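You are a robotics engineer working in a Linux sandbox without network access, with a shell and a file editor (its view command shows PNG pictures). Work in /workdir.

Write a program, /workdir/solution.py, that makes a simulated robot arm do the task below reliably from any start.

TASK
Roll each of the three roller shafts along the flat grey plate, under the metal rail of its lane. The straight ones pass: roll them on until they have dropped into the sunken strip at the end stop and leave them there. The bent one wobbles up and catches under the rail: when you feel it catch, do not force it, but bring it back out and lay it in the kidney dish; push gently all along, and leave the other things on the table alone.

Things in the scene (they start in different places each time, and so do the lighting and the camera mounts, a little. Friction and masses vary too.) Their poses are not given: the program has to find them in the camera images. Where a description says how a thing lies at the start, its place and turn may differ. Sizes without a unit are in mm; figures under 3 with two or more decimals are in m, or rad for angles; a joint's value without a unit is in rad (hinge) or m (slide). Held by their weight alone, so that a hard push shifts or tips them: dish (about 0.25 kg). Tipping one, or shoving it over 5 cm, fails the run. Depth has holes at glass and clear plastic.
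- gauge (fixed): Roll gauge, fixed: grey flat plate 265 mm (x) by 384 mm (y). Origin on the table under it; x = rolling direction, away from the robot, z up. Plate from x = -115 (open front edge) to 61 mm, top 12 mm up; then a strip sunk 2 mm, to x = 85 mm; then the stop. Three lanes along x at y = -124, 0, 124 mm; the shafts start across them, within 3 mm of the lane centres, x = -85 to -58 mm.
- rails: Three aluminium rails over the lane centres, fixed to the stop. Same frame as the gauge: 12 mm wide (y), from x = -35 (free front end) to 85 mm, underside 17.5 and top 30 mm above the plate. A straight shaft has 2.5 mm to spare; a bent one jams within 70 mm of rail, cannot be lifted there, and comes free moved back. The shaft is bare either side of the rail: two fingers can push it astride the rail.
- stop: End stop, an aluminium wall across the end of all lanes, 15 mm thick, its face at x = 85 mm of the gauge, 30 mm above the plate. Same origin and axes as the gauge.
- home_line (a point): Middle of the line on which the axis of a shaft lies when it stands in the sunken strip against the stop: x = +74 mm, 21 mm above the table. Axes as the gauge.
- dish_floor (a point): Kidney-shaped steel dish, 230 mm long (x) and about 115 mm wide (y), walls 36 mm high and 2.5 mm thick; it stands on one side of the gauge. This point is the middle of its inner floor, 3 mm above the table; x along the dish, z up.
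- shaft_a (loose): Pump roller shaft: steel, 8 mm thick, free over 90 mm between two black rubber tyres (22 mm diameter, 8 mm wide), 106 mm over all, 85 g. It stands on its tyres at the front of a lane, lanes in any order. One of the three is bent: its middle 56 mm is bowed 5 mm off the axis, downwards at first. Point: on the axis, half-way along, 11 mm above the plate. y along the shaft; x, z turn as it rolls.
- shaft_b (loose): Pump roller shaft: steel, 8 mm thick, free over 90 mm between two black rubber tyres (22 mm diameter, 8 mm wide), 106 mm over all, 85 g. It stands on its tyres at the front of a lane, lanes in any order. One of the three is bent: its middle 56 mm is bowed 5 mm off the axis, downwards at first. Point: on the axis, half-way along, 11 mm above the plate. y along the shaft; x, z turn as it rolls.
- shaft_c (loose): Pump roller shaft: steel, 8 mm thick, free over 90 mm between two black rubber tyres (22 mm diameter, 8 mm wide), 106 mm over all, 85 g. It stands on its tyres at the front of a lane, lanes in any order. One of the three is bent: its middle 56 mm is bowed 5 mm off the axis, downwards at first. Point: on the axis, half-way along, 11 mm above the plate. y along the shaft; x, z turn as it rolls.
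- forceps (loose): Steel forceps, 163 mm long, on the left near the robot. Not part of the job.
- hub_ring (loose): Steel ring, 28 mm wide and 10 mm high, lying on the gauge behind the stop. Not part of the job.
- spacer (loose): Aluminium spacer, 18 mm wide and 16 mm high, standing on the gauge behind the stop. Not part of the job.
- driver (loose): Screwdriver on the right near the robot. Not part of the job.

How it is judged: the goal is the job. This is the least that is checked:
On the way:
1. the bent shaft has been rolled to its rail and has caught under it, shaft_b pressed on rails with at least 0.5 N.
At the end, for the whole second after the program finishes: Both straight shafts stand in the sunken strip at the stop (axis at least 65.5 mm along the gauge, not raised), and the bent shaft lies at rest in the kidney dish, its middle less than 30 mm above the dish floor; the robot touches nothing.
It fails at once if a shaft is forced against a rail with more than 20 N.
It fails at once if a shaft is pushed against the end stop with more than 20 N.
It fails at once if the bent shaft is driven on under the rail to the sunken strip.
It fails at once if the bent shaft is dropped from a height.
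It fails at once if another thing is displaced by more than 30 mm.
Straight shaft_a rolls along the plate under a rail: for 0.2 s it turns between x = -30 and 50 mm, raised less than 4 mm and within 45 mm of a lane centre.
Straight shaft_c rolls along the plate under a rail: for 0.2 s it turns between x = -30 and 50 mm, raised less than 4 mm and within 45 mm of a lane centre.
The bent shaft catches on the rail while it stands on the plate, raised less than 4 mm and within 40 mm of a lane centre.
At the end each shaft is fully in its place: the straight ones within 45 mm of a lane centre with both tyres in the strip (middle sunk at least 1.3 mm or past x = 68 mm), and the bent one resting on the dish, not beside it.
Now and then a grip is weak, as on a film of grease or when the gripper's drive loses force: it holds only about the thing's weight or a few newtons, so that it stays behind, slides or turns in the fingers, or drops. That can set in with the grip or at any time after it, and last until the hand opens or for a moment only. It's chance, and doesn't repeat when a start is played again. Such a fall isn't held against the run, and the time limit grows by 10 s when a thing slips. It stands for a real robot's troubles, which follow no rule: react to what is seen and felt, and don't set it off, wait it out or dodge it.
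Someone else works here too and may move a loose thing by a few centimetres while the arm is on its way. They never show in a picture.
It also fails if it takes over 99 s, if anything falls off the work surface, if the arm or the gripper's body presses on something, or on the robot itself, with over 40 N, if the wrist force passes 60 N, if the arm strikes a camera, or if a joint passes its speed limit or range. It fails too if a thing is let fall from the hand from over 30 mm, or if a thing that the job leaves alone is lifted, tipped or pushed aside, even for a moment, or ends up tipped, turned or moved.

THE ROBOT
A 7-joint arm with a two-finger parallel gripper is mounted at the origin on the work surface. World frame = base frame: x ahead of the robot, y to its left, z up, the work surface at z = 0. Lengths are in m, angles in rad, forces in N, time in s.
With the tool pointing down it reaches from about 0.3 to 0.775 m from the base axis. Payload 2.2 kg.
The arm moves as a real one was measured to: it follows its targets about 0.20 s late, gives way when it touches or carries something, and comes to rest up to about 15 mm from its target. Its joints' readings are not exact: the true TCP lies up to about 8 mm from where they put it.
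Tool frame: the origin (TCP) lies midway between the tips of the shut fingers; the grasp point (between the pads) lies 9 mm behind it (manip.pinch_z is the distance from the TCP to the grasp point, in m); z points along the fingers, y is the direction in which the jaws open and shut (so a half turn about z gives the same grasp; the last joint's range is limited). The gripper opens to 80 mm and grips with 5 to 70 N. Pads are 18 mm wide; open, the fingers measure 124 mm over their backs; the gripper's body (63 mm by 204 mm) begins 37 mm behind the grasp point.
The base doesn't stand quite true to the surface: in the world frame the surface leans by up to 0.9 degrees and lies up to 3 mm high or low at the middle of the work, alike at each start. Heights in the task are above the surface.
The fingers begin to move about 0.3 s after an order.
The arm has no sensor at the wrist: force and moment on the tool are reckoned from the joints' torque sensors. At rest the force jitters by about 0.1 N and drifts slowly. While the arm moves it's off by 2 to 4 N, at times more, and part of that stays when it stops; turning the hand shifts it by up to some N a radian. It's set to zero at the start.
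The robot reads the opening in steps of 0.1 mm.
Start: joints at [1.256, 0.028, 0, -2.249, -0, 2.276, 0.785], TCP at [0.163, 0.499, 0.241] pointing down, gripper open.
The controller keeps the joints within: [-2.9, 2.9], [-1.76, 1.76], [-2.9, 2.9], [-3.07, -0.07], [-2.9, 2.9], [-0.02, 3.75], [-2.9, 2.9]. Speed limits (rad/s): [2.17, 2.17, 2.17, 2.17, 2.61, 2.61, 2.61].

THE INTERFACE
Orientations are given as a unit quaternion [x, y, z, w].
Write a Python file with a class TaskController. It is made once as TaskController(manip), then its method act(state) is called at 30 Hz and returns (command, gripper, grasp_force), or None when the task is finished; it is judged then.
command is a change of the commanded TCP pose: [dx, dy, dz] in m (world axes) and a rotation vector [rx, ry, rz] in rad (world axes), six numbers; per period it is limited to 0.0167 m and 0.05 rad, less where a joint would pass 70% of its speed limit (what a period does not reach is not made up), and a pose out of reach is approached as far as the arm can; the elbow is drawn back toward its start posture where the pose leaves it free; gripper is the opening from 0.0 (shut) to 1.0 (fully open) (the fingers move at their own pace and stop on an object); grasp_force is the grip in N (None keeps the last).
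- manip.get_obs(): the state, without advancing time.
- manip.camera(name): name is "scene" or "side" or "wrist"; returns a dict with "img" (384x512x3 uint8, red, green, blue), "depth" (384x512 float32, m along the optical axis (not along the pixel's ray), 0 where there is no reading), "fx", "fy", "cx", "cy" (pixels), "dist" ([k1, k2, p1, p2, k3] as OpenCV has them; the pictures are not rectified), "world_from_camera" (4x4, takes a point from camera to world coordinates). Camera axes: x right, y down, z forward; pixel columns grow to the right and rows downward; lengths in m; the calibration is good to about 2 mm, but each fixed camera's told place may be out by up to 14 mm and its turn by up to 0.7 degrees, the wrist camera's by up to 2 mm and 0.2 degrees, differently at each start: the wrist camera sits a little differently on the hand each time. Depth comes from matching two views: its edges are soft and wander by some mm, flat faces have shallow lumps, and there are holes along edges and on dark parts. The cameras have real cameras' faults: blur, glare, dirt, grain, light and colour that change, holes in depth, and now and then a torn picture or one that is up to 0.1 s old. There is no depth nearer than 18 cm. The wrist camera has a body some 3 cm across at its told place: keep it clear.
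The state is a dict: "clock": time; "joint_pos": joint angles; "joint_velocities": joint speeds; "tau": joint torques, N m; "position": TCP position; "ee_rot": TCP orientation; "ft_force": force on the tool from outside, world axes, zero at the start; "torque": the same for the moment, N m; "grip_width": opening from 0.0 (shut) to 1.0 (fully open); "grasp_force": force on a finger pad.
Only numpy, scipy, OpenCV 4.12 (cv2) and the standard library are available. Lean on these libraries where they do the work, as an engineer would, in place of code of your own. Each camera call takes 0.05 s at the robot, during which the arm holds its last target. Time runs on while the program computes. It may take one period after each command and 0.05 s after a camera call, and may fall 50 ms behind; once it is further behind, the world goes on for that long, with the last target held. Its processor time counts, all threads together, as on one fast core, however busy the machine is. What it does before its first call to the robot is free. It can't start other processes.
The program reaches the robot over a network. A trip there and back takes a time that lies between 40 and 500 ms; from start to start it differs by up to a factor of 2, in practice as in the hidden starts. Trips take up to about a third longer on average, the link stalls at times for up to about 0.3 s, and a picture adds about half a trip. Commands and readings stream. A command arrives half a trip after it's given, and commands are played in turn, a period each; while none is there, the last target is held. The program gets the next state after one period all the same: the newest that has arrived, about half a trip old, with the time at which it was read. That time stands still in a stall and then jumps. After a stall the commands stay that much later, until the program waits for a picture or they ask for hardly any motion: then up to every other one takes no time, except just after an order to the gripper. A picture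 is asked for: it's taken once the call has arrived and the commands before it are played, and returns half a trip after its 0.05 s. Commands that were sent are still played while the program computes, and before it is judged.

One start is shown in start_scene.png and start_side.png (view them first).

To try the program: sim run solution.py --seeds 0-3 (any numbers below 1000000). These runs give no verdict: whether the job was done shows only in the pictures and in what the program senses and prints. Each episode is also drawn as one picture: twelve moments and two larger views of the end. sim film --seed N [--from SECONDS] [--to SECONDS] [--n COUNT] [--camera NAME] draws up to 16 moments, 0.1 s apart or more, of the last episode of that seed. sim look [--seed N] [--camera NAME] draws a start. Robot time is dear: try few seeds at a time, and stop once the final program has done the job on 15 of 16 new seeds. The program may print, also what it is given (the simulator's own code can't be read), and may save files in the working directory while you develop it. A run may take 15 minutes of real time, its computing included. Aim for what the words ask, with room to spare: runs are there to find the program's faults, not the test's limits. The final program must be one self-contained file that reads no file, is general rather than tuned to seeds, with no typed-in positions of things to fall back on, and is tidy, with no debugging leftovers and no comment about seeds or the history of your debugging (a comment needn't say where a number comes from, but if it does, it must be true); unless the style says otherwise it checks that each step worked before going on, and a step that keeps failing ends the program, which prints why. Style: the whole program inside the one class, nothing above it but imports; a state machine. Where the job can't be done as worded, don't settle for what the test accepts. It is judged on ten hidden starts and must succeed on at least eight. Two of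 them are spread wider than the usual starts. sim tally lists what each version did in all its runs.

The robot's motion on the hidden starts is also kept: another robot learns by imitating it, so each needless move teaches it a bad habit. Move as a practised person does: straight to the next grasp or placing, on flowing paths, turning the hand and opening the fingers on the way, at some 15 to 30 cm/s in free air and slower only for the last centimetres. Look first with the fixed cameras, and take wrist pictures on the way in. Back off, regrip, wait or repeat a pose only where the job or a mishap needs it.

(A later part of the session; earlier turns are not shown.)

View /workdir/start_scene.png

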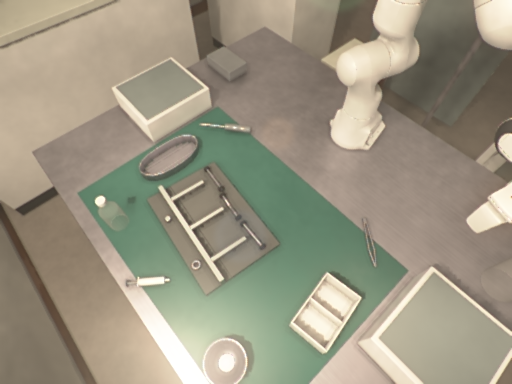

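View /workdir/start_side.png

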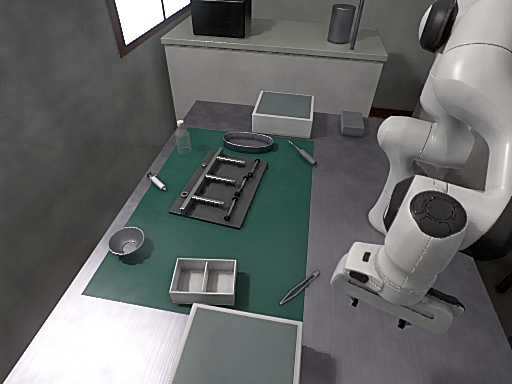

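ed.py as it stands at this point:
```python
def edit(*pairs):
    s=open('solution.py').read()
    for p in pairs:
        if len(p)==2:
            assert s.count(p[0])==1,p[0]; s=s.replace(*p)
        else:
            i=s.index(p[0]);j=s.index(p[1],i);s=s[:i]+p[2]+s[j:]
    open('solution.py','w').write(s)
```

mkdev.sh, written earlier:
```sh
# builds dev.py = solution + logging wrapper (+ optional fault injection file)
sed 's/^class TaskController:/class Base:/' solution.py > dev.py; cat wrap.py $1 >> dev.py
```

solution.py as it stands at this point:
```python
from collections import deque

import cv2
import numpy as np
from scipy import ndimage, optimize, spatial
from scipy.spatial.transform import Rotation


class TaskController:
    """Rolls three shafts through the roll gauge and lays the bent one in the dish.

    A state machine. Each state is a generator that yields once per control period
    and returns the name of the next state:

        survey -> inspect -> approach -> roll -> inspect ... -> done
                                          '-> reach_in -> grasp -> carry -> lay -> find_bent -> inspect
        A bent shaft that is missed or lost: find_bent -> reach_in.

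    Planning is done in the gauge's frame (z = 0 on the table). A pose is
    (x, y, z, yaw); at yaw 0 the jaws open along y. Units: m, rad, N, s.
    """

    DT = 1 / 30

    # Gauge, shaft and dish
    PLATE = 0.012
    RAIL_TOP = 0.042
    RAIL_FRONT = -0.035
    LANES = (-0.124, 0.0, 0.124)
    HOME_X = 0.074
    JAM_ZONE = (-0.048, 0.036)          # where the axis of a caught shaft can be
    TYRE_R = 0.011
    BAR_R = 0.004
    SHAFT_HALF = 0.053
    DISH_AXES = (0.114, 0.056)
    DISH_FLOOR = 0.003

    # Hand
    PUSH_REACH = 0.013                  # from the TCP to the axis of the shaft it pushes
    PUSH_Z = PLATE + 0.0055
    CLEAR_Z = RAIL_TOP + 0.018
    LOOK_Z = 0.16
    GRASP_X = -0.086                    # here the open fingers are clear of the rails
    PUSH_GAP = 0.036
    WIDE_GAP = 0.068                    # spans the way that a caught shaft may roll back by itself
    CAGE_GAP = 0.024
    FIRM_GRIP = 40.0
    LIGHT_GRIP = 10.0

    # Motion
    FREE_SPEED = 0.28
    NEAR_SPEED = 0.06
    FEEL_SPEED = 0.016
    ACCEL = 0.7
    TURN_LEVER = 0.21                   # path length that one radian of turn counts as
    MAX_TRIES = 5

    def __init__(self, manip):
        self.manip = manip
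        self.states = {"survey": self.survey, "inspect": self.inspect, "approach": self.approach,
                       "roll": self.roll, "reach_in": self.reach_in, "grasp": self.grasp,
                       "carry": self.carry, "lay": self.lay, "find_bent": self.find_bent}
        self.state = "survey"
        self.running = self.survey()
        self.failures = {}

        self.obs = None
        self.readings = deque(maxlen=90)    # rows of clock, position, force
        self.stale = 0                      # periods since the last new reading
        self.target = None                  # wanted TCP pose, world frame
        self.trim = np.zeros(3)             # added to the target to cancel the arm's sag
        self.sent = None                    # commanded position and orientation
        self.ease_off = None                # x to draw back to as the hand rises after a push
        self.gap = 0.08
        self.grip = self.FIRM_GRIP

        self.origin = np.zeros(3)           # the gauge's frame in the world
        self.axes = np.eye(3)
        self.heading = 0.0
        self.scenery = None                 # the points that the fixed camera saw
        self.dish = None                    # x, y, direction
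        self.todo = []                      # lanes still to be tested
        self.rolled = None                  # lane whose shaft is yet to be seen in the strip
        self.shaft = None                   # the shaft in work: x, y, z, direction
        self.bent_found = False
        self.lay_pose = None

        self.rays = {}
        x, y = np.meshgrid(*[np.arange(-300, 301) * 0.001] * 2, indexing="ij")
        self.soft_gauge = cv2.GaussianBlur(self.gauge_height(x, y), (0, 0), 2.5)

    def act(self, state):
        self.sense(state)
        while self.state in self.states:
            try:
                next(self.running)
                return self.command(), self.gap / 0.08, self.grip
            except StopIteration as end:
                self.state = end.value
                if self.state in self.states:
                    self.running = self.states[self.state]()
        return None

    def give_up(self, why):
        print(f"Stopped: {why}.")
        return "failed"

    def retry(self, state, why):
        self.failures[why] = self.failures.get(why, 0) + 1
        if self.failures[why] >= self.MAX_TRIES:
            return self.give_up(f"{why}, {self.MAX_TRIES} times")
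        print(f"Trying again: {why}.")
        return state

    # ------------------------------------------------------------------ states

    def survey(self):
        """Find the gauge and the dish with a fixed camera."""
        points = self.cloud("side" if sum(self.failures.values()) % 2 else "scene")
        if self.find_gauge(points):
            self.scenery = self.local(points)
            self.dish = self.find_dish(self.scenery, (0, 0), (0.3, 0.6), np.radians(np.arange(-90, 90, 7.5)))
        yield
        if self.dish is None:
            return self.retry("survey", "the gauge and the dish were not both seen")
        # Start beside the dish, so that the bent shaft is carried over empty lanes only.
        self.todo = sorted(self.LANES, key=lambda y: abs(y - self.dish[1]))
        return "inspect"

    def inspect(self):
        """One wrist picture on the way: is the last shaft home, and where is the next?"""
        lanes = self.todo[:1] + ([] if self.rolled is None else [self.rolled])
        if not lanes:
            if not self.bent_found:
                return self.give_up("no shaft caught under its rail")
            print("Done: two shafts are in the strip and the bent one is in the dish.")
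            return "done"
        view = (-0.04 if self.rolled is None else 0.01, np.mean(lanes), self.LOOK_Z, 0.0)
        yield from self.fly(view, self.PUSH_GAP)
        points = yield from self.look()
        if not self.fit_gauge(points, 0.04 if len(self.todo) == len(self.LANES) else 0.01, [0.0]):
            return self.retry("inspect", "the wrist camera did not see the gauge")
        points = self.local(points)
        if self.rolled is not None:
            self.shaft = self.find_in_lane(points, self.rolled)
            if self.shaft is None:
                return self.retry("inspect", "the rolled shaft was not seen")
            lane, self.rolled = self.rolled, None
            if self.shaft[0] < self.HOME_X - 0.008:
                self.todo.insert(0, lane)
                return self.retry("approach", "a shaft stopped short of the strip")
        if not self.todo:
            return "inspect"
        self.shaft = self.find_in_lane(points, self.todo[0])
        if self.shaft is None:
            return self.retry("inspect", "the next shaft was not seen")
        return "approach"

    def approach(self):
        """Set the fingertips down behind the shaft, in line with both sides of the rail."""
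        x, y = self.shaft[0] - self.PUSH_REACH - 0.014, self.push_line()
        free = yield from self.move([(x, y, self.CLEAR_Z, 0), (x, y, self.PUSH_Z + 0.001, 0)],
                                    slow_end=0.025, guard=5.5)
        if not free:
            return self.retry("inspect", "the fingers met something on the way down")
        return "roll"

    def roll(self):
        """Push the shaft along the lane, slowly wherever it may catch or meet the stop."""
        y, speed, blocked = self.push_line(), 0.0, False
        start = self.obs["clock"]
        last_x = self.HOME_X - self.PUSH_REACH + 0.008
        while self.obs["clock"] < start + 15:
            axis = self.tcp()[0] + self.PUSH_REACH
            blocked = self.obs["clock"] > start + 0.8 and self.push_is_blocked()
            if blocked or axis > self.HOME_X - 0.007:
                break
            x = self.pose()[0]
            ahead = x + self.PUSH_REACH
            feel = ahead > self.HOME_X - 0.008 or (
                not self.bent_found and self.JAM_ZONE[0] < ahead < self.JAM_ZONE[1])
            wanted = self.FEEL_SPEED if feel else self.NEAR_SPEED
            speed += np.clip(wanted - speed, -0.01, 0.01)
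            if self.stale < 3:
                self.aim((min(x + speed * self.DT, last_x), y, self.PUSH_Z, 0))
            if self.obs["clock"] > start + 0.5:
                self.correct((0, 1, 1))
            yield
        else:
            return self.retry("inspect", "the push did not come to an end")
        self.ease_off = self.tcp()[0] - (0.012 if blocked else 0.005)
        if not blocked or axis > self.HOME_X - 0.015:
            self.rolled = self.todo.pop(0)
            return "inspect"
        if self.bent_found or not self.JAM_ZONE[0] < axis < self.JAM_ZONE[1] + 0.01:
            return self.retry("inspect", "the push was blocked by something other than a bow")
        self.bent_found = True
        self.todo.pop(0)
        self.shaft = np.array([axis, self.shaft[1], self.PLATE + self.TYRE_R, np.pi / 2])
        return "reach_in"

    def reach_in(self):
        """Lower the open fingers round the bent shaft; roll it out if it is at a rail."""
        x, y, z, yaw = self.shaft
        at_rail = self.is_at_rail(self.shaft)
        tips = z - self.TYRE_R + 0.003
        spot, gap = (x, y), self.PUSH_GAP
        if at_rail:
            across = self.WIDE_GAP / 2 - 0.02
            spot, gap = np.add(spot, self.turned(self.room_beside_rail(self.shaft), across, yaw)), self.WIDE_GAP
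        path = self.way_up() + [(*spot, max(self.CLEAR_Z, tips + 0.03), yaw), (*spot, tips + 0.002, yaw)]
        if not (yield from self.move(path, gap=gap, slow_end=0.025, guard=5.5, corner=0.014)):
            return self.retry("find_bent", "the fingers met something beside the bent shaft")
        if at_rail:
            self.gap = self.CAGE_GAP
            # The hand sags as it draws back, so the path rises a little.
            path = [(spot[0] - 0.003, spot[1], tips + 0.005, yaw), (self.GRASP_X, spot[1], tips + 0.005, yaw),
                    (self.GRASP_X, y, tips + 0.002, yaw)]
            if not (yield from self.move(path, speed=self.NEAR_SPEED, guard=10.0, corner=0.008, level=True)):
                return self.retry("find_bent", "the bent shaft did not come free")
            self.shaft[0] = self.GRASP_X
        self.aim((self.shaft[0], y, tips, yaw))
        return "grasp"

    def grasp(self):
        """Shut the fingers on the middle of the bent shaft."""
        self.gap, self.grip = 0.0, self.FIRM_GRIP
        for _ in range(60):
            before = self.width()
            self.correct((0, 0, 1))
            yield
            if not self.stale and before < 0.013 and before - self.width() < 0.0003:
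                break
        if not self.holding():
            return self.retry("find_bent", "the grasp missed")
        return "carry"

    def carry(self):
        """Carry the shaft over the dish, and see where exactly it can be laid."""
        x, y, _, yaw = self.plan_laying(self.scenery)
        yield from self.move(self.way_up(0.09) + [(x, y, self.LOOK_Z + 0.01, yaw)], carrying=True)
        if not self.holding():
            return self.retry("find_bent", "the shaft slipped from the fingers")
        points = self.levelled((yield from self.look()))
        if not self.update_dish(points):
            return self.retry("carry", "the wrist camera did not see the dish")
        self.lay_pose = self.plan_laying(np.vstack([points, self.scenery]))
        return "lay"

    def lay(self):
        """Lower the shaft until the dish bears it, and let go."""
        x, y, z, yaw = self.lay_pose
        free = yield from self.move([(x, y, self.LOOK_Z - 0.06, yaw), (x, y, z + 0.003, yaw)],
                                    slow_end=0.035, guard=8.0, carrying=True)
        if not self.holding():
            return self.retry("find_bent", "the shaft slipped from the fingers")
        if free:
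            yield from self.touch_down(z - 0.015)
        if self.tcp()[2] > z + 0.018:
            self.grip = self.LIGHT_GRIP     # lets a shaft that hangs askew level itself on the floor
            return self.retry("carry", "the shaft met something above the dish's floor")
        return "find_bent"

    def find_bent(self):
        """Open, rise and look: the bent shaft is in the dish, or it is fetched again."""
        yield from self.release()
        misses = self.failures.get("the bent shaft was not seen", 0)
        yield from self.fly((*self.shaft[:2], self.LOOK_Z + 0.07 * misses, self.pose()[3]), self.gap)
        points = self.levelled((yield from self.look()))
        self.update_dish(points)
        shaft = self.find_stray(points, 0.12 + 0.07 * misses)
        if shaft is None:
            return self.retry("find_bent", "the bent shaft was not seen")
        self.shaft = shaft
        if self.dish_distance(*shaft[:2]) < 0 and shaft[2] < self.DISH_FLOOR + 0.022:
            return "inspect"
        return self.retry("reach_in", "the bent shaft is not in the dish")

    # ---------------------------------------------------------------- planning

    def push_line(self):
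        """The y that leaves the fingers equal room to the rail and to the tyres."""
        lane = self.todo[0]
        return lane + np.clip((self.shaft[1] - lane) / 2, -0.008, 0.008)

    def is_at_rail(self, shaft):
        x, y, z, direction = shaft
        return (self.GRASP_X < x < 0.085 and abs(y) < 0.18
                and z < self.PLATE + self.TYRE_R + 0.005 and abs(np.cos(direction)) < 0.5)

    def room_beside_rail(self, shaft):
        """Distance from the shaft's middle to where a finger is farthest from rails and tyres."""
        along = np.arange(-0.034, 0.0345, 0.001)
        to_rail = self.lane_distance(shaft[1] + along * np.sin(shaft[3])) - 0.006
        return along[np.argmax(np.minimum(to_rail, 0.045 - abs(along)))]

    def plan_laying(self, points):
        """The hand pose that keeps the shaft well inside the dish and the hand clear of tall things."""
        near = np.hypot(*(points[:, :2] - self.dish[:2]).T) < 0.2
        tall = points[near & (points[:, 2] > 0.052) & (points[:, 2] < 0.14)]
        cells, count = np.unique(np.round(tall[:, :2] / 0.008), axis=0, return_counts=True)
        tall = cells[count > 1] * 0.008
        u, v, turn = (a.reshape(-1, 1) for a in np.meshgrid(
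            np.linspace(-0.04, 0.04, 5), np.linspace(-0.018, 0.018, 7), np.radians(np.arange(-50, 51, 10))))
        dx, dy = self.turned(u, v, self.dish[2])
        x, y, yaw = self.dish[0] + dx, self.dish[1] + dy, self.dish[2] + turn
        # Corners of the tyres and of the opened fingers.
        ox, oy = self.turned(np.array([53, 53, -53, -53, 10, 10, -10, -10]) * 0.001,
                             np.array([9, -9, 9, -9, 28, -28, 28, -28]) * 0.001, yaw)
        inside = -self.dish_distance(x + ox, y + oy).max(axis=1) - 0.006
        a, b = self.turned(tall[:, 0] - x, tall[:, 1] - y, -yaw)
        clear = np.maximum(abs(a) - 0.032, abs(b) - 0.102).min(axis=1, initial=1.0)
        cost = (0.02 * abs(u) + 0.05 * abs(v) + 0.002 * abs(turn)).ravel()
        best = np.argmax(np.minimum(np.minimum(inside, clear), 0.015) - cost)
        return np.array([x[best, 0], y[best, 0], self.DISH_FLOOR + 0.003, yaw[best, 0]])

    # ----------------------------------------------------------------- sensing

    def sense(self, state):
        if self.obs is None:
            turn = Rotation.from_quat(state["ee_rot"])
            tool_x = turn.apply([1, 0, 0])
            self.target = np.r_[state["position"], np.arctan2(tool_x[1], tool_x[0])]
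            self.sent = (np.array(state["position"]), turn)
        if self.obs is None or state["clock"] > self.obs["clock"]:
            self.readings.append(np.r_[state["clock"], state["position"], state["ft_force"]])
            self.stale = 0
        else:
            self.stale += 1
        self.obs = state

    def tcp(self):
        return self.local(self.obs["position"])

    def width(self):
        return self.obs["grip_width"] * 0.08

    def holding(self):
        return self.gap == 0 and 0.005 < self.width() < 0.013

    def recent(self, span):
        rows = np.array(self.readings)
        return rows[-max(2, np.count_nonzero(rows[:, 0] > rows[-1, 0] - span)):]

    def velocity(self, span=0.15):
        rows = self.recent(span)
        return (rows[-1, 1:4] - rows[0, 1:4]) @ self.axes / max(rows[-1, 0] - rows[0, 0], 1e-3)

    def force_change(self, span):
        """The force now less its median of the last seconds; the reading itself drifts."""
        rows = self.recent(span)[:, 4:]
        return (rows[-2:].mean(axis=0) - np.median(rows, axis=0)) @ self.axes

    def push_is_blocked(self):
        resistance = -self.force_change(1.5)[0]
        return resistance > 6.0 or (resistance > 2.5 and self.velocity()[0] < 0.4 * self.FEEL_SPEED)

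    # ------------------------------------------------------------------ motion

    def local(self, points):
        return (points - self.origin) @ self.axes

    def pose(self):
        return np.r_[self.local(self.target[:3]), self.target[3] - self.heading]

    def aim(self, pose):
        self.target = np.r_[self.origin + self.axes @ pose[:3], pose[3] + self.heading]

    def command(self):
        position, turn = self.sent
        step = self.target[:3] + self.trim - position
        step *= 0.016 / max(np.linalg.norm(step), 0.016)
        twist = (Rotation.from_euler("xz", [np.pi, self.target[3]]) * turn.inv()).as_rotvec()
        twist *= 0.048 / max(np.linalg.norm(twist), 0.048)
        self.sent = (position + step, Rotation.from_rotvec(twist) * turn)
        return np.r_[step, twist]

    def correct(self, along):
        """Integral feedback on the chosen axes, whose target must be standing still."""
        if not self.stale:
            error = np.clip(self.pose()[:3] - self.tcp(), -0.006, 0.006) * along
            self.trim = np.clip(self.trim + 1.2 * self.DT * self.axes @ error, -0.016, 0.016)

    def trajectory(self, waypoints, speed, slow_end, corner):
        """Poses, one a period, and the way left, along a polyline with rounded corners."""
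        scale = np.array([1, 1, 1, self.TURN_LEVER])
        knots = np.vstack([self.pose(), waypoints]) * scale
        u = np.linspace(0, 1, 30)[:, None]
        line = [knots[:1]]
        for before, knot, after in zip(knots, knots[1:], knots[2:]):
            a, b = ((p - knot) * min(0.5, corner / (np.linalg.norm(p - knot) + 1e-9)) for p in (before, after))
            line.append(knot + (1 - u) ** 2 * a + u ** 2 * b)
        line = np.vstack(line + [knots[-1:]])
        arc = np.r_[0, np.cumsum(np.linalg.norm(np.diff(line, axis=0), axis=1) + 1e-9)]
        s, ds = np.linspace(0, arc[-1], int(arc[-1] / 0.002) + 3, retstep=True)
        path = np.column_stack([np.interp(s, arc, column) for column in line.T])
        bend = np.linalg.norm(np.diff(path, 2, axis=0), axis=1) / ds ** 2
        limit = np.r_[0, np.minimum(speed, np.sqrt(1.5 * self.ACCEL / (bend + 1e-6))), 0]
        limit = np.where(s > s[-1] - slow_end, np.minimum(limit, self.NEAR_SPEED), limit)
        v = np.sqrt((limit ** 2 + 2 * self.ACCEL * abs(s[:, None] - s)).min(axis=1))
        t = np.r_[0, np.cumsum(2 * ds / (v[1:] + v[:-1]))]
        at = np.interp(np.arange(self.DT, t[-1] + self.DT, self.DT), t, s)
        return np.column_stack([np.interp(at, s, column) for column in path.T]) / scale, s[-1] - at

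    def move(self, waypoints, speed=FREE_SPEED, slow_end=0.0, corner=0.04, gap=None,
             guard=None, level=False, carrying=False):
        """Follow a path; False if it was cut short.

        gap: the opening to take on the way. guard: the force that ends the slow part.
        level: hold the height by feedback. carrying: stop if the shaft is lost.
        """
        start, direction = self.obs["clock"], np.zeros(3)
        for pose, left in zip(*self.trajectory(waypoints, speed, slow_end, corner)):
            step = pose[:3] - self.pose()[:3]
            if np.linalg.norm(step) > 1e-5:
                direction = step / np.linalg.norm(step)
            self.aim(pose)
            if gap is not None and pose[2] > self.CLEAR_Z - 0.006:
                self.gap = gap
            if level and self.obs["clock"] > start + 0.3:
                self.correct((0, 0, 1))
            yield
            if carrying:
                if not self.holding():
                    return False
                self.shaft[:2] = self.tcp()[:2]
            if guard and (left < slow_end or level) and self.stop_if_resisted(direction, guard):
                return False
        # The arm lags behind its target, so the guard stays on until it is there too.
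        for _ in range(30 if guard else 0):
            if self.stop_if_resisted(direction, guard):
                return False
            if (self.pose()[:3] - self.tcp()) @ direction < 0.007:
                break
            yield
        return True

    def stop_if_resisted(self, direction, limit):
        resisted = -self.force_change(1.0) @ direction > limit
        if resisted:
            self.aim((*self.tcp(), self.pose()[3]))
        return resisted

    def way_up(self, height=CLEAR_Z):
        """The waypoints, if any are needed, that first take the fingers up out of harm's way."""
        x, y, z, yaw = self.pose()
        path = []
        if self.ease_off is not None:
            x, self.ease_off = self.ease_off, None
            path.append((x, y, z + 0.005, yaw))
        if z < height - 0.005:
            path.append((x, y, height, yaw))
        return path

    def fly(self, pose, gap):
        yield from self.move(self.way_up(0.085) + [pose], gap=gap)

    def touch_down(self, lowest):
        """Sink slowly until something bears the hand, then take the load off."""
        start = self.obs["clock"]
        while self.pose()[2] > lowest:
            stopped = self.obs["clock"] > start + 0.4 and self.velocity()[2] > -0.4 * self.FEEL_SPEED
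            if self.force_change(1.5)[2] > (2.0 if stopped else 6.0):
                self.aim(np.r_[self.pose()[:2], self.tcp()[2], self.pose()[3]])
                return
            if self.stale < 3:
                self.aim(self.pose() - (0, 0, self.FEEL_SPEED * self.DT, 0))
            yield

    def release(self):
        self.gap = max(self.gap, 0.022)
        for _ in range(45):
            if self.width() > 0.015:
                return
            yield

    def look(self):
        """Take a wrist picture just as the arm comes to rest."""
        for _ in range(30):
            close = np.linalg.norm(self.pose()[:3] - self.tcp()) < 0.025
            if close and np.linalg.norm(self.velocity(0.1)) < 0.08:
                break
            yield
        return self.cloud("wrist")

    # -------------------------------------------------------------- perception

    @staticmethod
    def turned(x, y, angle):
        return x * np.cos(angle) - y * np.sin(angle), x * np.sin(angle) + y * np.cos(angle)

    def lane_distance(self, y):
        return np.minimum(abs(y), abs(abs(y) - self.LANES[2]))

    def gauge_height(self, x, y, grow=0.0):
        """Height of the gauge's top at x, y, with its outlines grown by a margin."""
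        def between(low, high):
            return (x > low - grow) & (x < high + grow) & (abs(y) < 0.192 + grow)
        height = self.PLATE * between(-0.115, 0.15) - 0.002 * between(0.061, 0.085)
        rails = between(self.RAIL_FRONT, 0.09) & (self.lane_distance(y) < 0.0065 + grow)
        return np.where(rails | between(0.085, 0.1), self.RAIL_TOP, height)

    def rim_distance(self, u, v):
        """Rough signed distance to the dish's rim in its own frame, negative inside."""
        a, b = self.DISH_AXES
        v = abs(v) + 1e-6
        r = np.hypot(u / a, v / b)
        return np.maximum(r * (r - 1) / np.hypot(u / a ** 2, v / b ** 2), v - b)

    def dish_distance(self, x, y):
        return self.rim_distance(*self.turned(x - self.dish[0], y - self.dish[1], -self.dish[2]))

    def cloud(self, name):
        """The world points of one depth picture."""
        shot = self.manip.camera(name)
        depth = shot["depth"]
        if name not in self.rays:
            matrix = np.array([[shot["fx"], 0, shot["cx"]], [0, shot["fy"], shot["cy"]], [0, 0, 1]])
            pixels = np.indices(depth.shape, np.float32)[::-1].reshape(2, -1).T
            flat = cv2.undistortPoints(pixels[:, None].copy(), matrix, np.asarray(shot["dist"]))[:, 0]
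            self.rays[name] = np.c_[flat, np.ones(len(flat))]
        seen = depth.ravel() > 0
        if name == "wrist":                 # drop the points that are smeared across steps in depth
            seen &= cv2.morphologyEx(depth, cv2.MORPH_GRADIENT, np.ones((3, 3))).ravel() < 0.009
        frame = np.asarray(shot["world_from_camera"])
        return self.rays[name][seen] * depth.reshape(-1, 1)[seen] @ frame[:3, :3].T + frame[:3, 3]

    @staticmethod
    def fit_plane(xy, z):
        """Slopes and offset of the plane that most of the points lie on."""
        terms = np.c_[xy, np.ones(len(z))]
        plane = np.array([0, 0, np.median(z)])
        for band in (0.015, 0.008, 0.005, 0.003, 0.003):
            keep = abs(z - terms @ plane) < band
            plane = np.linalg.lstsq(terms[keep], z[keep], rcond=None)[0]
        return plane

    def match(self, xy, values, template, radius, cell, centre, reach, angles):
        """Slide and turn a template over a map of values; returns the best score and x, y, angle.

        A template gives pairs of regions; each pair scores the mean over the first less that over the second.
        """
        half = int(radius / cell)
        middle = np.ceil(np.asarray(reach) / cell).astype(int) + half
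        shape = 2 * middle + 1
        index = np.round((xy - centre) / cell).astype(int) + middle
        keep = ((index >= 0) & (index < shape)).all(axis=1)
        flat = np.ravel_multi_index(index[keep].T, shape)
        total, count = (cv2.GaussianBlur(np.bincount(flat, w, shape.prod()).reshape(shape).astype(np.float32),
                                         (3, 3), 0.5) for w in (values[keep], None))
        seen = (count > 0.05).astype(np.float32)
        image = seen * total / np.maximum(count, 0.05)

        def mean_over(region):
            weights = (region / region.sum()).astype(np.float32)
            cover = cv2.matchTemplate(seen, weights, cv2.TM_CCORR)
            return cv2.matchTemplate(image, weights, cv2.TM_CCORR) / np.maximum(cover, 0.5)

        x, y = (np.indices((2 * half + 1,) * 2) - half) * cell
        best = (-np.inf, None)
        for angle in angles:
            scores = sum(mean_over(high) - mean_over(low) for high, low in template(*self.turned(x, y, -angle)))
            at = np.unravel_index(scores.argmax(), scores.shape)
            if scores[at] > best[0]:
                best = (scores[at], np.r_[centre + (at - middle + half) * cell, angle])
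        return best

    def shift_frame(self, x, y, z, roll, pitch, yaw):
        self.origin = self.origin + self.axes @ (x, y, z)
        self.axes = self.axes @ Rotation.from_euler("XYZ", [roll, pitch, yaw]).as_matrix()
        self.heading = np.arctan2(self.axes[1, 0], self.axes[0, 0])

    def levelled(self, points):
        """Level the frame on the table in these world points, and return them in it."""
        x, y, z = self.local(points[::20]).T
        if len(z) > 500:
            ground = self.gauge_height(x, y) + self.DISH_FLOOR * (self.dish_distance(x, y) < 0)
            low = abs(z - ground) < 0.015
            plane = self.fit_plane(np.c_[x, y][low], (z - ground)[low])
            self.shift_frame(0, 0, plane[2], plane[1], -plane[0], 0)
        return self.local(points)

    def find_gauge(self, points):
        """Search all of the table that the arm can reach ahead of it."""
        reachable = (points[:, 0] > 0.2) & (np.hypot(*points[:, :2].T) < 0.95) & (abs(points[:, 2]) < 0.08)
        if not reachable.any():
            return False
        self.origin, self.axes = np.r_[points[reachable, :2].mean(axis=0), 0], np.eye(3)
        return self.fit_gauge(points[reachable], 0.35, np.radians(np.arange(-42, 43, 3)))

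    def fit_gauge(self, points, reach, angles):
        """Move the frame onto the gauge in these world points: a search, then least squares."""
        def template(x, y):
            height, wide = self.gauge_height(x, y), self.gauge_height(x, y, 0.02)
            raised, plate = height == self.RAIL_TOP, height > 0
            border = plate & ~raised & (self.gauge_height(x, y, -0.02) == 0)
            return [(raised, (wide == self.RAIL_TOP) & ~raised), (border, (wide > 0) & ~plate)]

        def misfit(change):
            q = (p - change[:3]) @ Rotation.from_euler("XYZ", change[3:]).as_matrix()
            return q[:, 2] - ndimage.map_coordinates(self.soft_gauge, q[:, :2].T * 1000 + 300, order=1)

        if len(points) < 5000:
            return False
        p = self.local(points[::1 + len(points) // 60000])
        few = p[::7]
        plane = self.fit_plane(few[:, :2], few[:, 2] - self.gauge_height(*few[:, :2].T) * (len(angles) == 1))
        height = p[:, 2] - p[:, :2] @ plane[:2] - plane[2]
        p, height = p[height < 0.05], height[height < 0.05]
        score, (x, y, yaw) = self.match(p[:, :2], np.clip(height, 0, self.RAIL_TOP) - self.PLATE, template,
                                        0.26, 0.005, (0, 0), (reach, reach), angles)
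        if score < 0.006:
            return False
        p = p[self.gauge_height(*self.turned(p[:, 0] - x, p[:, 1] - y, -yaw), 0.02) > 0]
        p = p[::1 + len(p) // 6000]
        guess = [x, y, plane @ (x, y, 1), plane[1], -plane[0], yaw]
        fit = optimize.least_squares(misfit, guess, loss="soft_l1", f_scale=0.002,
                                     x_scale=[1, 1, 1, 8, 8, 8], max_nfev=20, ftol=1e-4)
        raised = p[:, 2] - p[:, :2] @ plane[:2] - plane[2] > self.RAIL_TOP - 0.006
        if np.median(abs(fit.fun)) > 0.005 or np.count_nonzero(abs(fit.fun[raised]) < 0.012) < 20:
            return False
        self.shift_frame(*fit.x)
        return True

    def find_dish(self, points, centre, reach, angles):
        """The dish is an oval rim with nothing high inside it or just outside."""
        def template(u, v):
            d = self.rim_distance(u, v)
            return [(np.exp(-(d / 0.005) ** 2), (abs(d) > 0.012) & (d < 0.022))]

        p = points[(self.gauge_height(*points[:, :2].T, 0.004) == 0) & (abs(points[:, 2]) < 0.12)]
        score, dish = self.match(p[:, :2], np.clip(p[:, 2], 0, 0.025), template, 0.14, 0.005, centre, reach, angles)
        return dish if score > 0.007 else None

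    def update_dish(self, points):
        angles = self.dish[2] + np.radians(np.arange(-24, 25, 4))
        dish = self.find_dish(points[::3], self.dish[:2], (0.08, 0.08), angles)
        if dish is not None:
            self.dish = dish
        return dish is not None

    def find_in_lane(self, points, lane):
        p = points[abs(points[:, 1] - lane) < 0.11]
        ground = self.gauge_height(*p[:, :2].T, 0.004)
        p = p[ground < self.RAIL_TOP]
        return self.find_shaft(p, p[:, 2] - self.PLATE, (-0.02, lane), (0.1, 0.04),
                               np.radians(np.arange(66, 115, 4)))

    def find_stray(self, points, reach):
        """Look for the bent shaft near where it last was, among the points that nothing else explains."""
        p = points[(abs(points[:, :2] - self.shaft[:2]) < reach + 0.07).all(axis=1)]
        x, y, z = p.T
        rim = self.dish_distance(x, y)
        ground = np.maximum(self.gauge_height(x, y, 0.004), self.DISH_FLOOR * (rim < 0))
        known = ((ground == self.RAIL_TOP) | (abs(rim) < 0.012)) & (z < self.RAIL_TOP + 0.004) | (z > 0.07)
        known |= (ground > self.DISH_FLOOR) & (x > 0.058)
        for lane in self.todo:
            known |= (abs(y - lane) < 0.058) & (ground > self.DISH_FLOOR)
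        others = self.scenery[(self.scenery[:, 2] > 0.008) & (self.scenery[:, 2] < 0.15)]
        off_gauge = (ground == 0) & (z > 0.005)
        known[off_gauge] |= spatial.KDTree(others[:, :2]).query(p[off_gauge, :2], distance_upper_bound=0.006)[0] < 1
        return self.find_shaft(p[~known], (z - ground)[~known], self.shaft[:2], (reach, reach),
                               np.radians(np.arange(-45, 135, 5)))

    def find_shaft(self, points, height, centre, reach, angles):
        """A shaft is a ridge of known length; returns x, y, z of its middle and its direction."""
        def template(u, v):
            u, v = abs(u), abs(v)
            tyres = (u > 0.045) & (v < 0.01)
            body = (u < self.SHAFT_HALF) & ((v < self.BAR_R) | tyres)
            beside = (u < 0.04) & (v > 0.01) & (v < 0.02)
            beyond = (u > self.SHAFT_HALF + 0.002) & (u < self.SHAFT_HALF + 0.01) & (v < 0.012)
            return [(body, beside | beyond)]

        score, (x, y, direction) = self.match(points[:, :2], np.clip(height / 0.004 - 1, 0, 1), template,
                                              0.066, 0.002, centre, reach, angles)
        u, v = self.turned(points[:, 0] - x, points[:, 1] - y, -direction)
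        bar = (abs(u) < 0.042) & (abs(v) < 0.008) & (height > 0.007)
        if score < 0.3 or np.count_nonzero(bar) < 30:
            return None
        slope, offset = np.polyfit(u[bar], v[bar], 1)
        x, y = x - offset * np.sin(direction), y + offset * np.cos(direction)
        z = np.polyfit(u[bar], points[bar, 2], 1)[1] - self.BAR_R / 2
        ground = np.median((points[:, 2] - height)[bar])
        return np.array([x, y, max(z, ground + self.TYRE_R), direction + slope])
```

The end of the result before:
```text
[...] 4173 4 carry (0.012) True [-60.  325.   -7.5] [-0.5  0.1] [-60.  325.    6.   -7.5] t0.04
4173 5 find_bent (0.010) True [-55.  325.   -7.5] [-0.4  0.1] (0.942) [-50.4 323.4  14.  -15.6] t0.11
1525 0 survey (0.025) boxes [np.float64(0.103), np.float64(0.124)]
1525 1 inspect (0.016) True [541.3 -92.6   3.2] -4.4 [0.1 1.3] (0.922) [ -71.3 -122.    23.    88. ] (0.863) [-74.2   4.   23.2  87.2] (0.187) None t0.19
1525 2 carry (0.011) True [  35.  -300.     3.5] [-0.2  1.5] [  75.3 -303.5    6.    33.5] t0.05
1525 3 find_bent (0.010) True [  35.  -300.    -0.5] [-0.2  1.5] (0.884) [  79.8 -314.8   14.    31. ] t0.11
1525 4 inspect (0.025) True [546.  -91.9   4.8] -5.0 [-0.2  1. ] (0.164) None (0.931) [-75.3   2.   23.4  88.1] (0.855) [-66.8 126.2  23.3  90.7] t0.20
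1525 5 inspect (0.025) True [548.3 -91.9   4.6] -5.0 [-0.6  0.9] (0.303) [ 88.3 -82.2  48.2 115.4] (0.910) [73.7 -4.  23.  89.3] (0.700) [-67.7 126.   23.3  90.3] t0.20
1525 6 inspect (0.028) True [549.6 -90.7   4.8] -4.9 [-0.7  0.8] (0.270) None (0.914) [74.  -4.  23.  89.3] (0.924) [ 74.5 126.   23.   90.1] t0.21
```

```bash
cd /workdir; python3 - <<'E'
from ed import edit
edit(("-0.04 if self.rolled is None else 0.01","-0.04 if self.rolled is None else -0.005"),("score < 0.3 or","score < 0.45 or"))
E
cat >> wrap.py <<'E'
E
sh mkdev.sh; sim run dev.py --seeds 3-8 | sed 's/ G \[.*dish/ dish/' | grep -v "survey >\|drawn"
```

```text
seed 3: ran (41.67 s, 0.54 s of it while the program computed)
  peaks (forces smoothed over 0.04 s; joint_speed as a share of its limit): {'wrist_N': 5.63, 'joint_speed': 0.5}; upsets: ['dish was moved 25 mm at 1.5 s']
  printed:
    3.4 inspect > approach tcp [-49.3 116.5 150.5] dish [-170.   335.    -7.5] [0.02, 0.897, '[-79.3 124.3  23.2  92.3]']
    5.2 approach > roll tcp [-110.7  122.    24.4]
    12.3 roll > inspect tcp [ 54.3 124.1  17.7]
    13.8 inspect > approach tcp [  7.3  65.7 155.2] dish [-170.   335.    -7.5] [0.025, 0.913, '[ 73.7 130.   23.   90.5]', 0.879, '[-63.1  -4.   23.   90.3]']
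    15.8 approach > roll tcp [-93.9  -1.8  24.8]
    17.6 roll > reach_in tcp [-52.   -1.4  15.7]
    21.6 reach_in > grasp tcp [-81.8 -10.2  13.2]
    22.4 grasp > carry tcp [-82.2  -4.9  13. ]
    25.1 carry > lay tcp [-172.3  330.6  164.4] dish [-170.   365.    -7.5] [0.012]
    28.3 lay > find_bent tcp [-175.8  359.     3.8]
    30.2 find_bent > inspect tcp [-167.9  360.7  161.1] dish [-165.   365.    -7.5] [0.01, 0.99, '[-164.9  346.9   14.    -0.8]']
    33.2 inspect > approach tcp [ -43.2 -128.9  162.5] dish [-165.   365.    -7.5] [0.021, 0.933, '[ -70.9 -122.    23.5   88.5]']
    35.2 approach > roll tcp [-102.5 -122.4   24.8]
    38.4 roll > inspect tcp [  54.3 -123.8   15.9]
    Done: two shafts are in the strip and the bent one is in the dish.
    39.9 inspect > done tcp [   6.  -126.6  156.3] dish [-165.   365.    -7.5] [0.024, 0.964, '[  73.5 -126.    23.    89.5]']
    log 9990
seed 4: ran (44.35 s, 0.57 s of it while the program computed)
  peaks (forces smoothed over 0.04 s; joint_speed as a share of its limit): {'wrist_N': 5.15, 'joint_speed': 0.5}
  printed:
    3.1 inspect > approach tcp [-57.7 111.2 168.1] dish [-125.   310.     7.5] [0.022, 0.932, '[-65.6 124.   23.3  88.5]']
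    5.2 approach > roll tcp [-98.  119.3  25.2]
    12.2 roll > inspect tcp [ 54.2 123.5  18.1]
    13.9 inspect > approach tcp [  6.   71.3 155.4] dish [-125.   310.     7.5] [0.026, 0.926, '[ 74.4 120.   23.   89.9]', 0.865, '[-58.9  -0.   23.6  89.2]']
    15.9 approach > roll tcp [-90.4   1.1  25.4]
    22.7 roll > inspect tcp [54.3 -0.4 17.9]
    24.2 inspect > approach tcp [  7.4 -59.4 154.3] dish [-125.   310.     7.5] [0.028, 0.928, '[74.  -2.  23.  89.8]', 0.794, '[ -70.5 -124.    23.    90.5]']
    26.3 approach > roll tcp [-102.7 -123.8   24.1]
    28.1 roll > reach_in tcp [ -54.3 -123.9   15.9]
    32.2 reach_in > grasp tcp [ -81.4 -117.6   14.2]
    33.0 grasp > carry tcp [ -81.5 -123.2   13.9]
    36.1 carry > lay tcp [-110.8  289.6  165.4] dish [-115.   315.    11.5] [0.012]
    40.1 lay > find_bent tcp [-119.7  308.2    5.6]
    Done: two shafts are in the strip and the bent one is in the dish.
    42.3 find_bent > done tcp [-114.7  312.5  160.3] dish [-115.   315.     7.5] [0.011, 0.867, '[-113.1  313.    14.    62.3]']
    log 7818
seed 5: ran (44.23 s, 0.51 s of it while the program computed)
  peaks (forces smoothed over 0.04 s; joint_speed as a share of its limit): {'wrist_N': 6.19, 'joint_speed': 0.46}
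  printed:
    3.8 inspect > approach tcp [ -50.5 -131.9  160.4] dish [-155. -385.    0.] [0.018, 0.9, '[ -71.4 -120.    23.4   90.7]']
    5.7 approach > roll tcp [-103.3 -121.4   23.3]
    12.6 roll > inspect tcp [  54.8 -121.8   17.3]
    14.0 inspect > approach tcp [  4.9 -59.9 154.6] dish [-155. -385.    0.] [0.026, 0.905, '[  74.7 -118.    23.    90.4]', 0.589, '[-82.7  36.   25.1  92.2]']
    16.0 approach > roll tcp [-113.7    7.5   25.5]
    23.2 roll > inspect tcp [54.2  7.4 17.6]
    24.7 inspect > approach tcp [  4.3  64.8 153.8] dish [-155. -385.    0.] [0.024, 0.857, '[75.  -2.  23.  90.5]', 0.744, '[-81.  124.   23.   89.3]']
    26.6 approach > roll tcp [-112.5  121.9   24.1]
    28.5 roll > reach_in tcp [-55.8 124.4  15.7]
    32.5 reach_in > grasp tcp [-80.3 130.9  14.8]
    33.2 grasp > carry tcp [-79.8 125.4  14.6]
    36.5 carry > lay tcp [-163.8 -388.9  167.4] dish [-155. -385.    8.] [0.011]
    39.9 lay > find_bent tcp [-159.6 -381.1    3.9]
    Done: two shafts are in the strip and the bent one is in the dish.
    42.2 find_bent > done tcp [-153.8 -383.8  159.6] dish [-145. -390.    4.] [0.009, 0.877, '[-154.  -389.5   14.     7.6]']
    log 6067
seed 6: ran (39.25 s, 0.53 s of it while the program computed)
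  peaks (forces smoothed over 0.04 s; joint_speed as a share of its limit): {'wrist_N': 19.25, 'joint_speed': 0.44}
  printed:
    4.0 inspect > approach tcp [ -42.  -120.3  160.4] dish [  40. -310.    0.] [0.023, 0.859, '[ -82.3 -120.    23.    91.5]']
    6.0 approach > roll tcp [-114.5 -118.8   24.2]
    10.2 roll > reach_in tcp [ -13.4 -125.4   11. ]
    14.8 reach_in > grasp tcp [ -78.  -119.6   10.9]
    15.7 grasp > carry tcp [ -79.7 -125.    10.8]
    18.3 carry > lay tcp [  29.8 -311.9  168.9] dish [  45. -310.    8.] [0.011]
    20.8 lay > find_bent tcp [  39.8 -311.8   11.1]
    22.9 find_bent > inspect tcp [  48.4 -320.9  158. ] dish [  45. -310.    4.] [0.01, 0.922, '[  42.6 -311.2   14.     5.4]']
    25.1 inspect > approach tcp [-37.9  -4.7 149.5] dish [  45. -310.    4.] [0.021, 0.922, '[-64.1  -2.   23.5  89.4]']
    26.9 approach > roll tcp [-97.   -7.4  25.2]
    30.0 roll > inspect tcp [54.4 -1.4 16.4]
    31.4 inspect > approach tcp [  3.8  62.7 153. ] dish [  45. -310.    4.] [0.023, 0.925, '[74.1 -4.  23.  89.7]', 0.861, '[-56.6 126.   23.5  91.4]']
    33.3 approach > roll tcp [-89.1 124.2  25.2]
    36.2 roll > inspect tcp [ 54.3 124.5  16.3]
    Done: two shafts are in the strip and the bent one is in the dish.
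    37.6 inspect > done tcp [  5.1 121.1 154.6] dish [  45. -310.    4.] [0.028, 0.923, '[ 73.8 128.   23.   90. ]']
    log 0945
seed 7: ran (45.38 s, 0.52 s of it while the program computed)
  peaks (forces smoothed over 0.04 s; joint_speed as a share of its limit): {'wrist_N': 5.81, 'joint_speed': 0.48}
  printed:
    3.2 inspect > approach tcp [-58.7 118.5 157.2] dish [-60. 305.   0.] [0.021, 0.91, '[-73.6 126.   23.3  90.2]']
    5.0 approach > roll tcp [-104.7  122.6   25.2]
    12.2 roll > inspect tcp [ 54.1 125.5  17.3]
    13.7 inspect > approach tcp [  6.5  70.2 156.8] dish [-60. 305.   0.] [0.025, 0.938, '[ 73.9 128.   23.   89.8]', 0.812, '[-61.2  -0.   23.   88.6]']
    15.6 approach > roll tcp [-91.6   0.9  25.4]
    17.3 roll > reach_in tcp [-52.3   0.5  16.4]
    21.2 reach_in > grasp tcp [-82.2   5.7  12.9]
    21.9 grasp > carry tcp [-82.7   0.   13. ]
    24.5 carry > lay tcp [-68.2 299.  170.5] dish [-50. 310.   0.] [0.01]
    27.6 lay > find_bent tcp [-56.4 304.7   3.4]
    29.4 find_bent > inspect tcp [-48.3 308.9 162.7] dish [-55. 315.   4.] [0.01, 0.894, '[-51.1 295.3  14.   -8.3]']
    31.9 inspect > approach tcp [ -32.9 -126.7  158.7] dish [-55. 315.   4.] [0.02, 0.877, '[ -76.5 -122.    23.3   90.3]']
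    33.7 approach > roll tcp [-108.8 -123.3   25.5]
    37.0 roll > inspect tcp [  54.6 -122.4   14.7]
    Trying again: a shaft stopped short of the strip.
    38.4 inspect > approach tcp [   6.4 -122.9  155.5] dish [-55. 315.   4.] [0.025, 0.902, '[ -14.2 -121.7   23.6   91. ]']
    40.0 approach > roll tcp [ -46.3 -123.6   24.7]
    42.2 roll > inspect tcp [  54.5 -122.7   16. ]
    Done: two shafts are in the strip and the bent one is in the dish.
    43.6 inspect > done tcp [   4.2 -123.9  155.4] dish [-55. 315.   4.] [0.025, 0.911, '[  74.2 -120.    23.    90.2]']
    log 2919
seed 8: ran (37.1 s, 0.42 s of it while the program computed)
  peaks (forces smoothed over 0.04 s; joint_speed as a share of its limit): {'wrist_N': 5.53, 'joint_speed': 0.47}; upsets: ['dish was moved 16 mm at 5.3 s']
  printed:
    3.9 inspect > approach tcp [ -40.  -129.8  159.9] dish [-150. -305.    0.] [0.021, 0.883, '[ -78.1 -126.    23.    88.4]']
    5.8 approach > roll tcp [-110.  -122.1   24.7]
    7.7 roll > reach_in tcp [ -52.5 -125.3   16.2]
    11.9 reach_in > grasp tcp [ -81.7 -132.4   12.8]
    12.7 grasp > carry tcp [ -82.1 -128.6   12.7]
    15.2 carry > lay tcp [-149.9 -305.   165.1] dish [-135. -290.    4.] [0.011]
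    18.4 lay > find_bent tcp [-139.5 -287.1    3.7]
    20.4 find_bent > inspect tcp [-131.3 -292.1  161.2] dish [-130. -295.    0.] [0.01, 0.91, '[-130.9 -295.9   14.     5.1]']
    22.5 inspect > approach tcp [-50.1  -1.4 159.5] dish [-130. -295.    0.] [0.025, 0.95, '[-78.9  -0.   23.6  89.3]']
    24.2 approach > roll tcp [-112.2   -1.3   24.9]
    27.7 roll > inspect tcp [54.3  0.1 16.7]
    29.3 inspect > approach tcp [  3.5  63.1 153.8] dish [-130. -295.    0.] [0.023, 0.905, '[74.7 -2.  23.  90.2]', 0.833, '[-59.7 124.   23.4  89.7]']
    31.2 approach > roll tcp [-92.1 123.6  25.1]
    34.1 roll > inspect tcp [ 54.6 123.6  16.4]
    Done: two shafts are in the strip and the bent one is in the dish.
    35.5 inspect > done tcp [  4.5 120.3 154.4] dish [-130. -295.    0.] [0.027, 0.942, '[ 74. 122.  23.  90.]']
    log 0835
6 run
```

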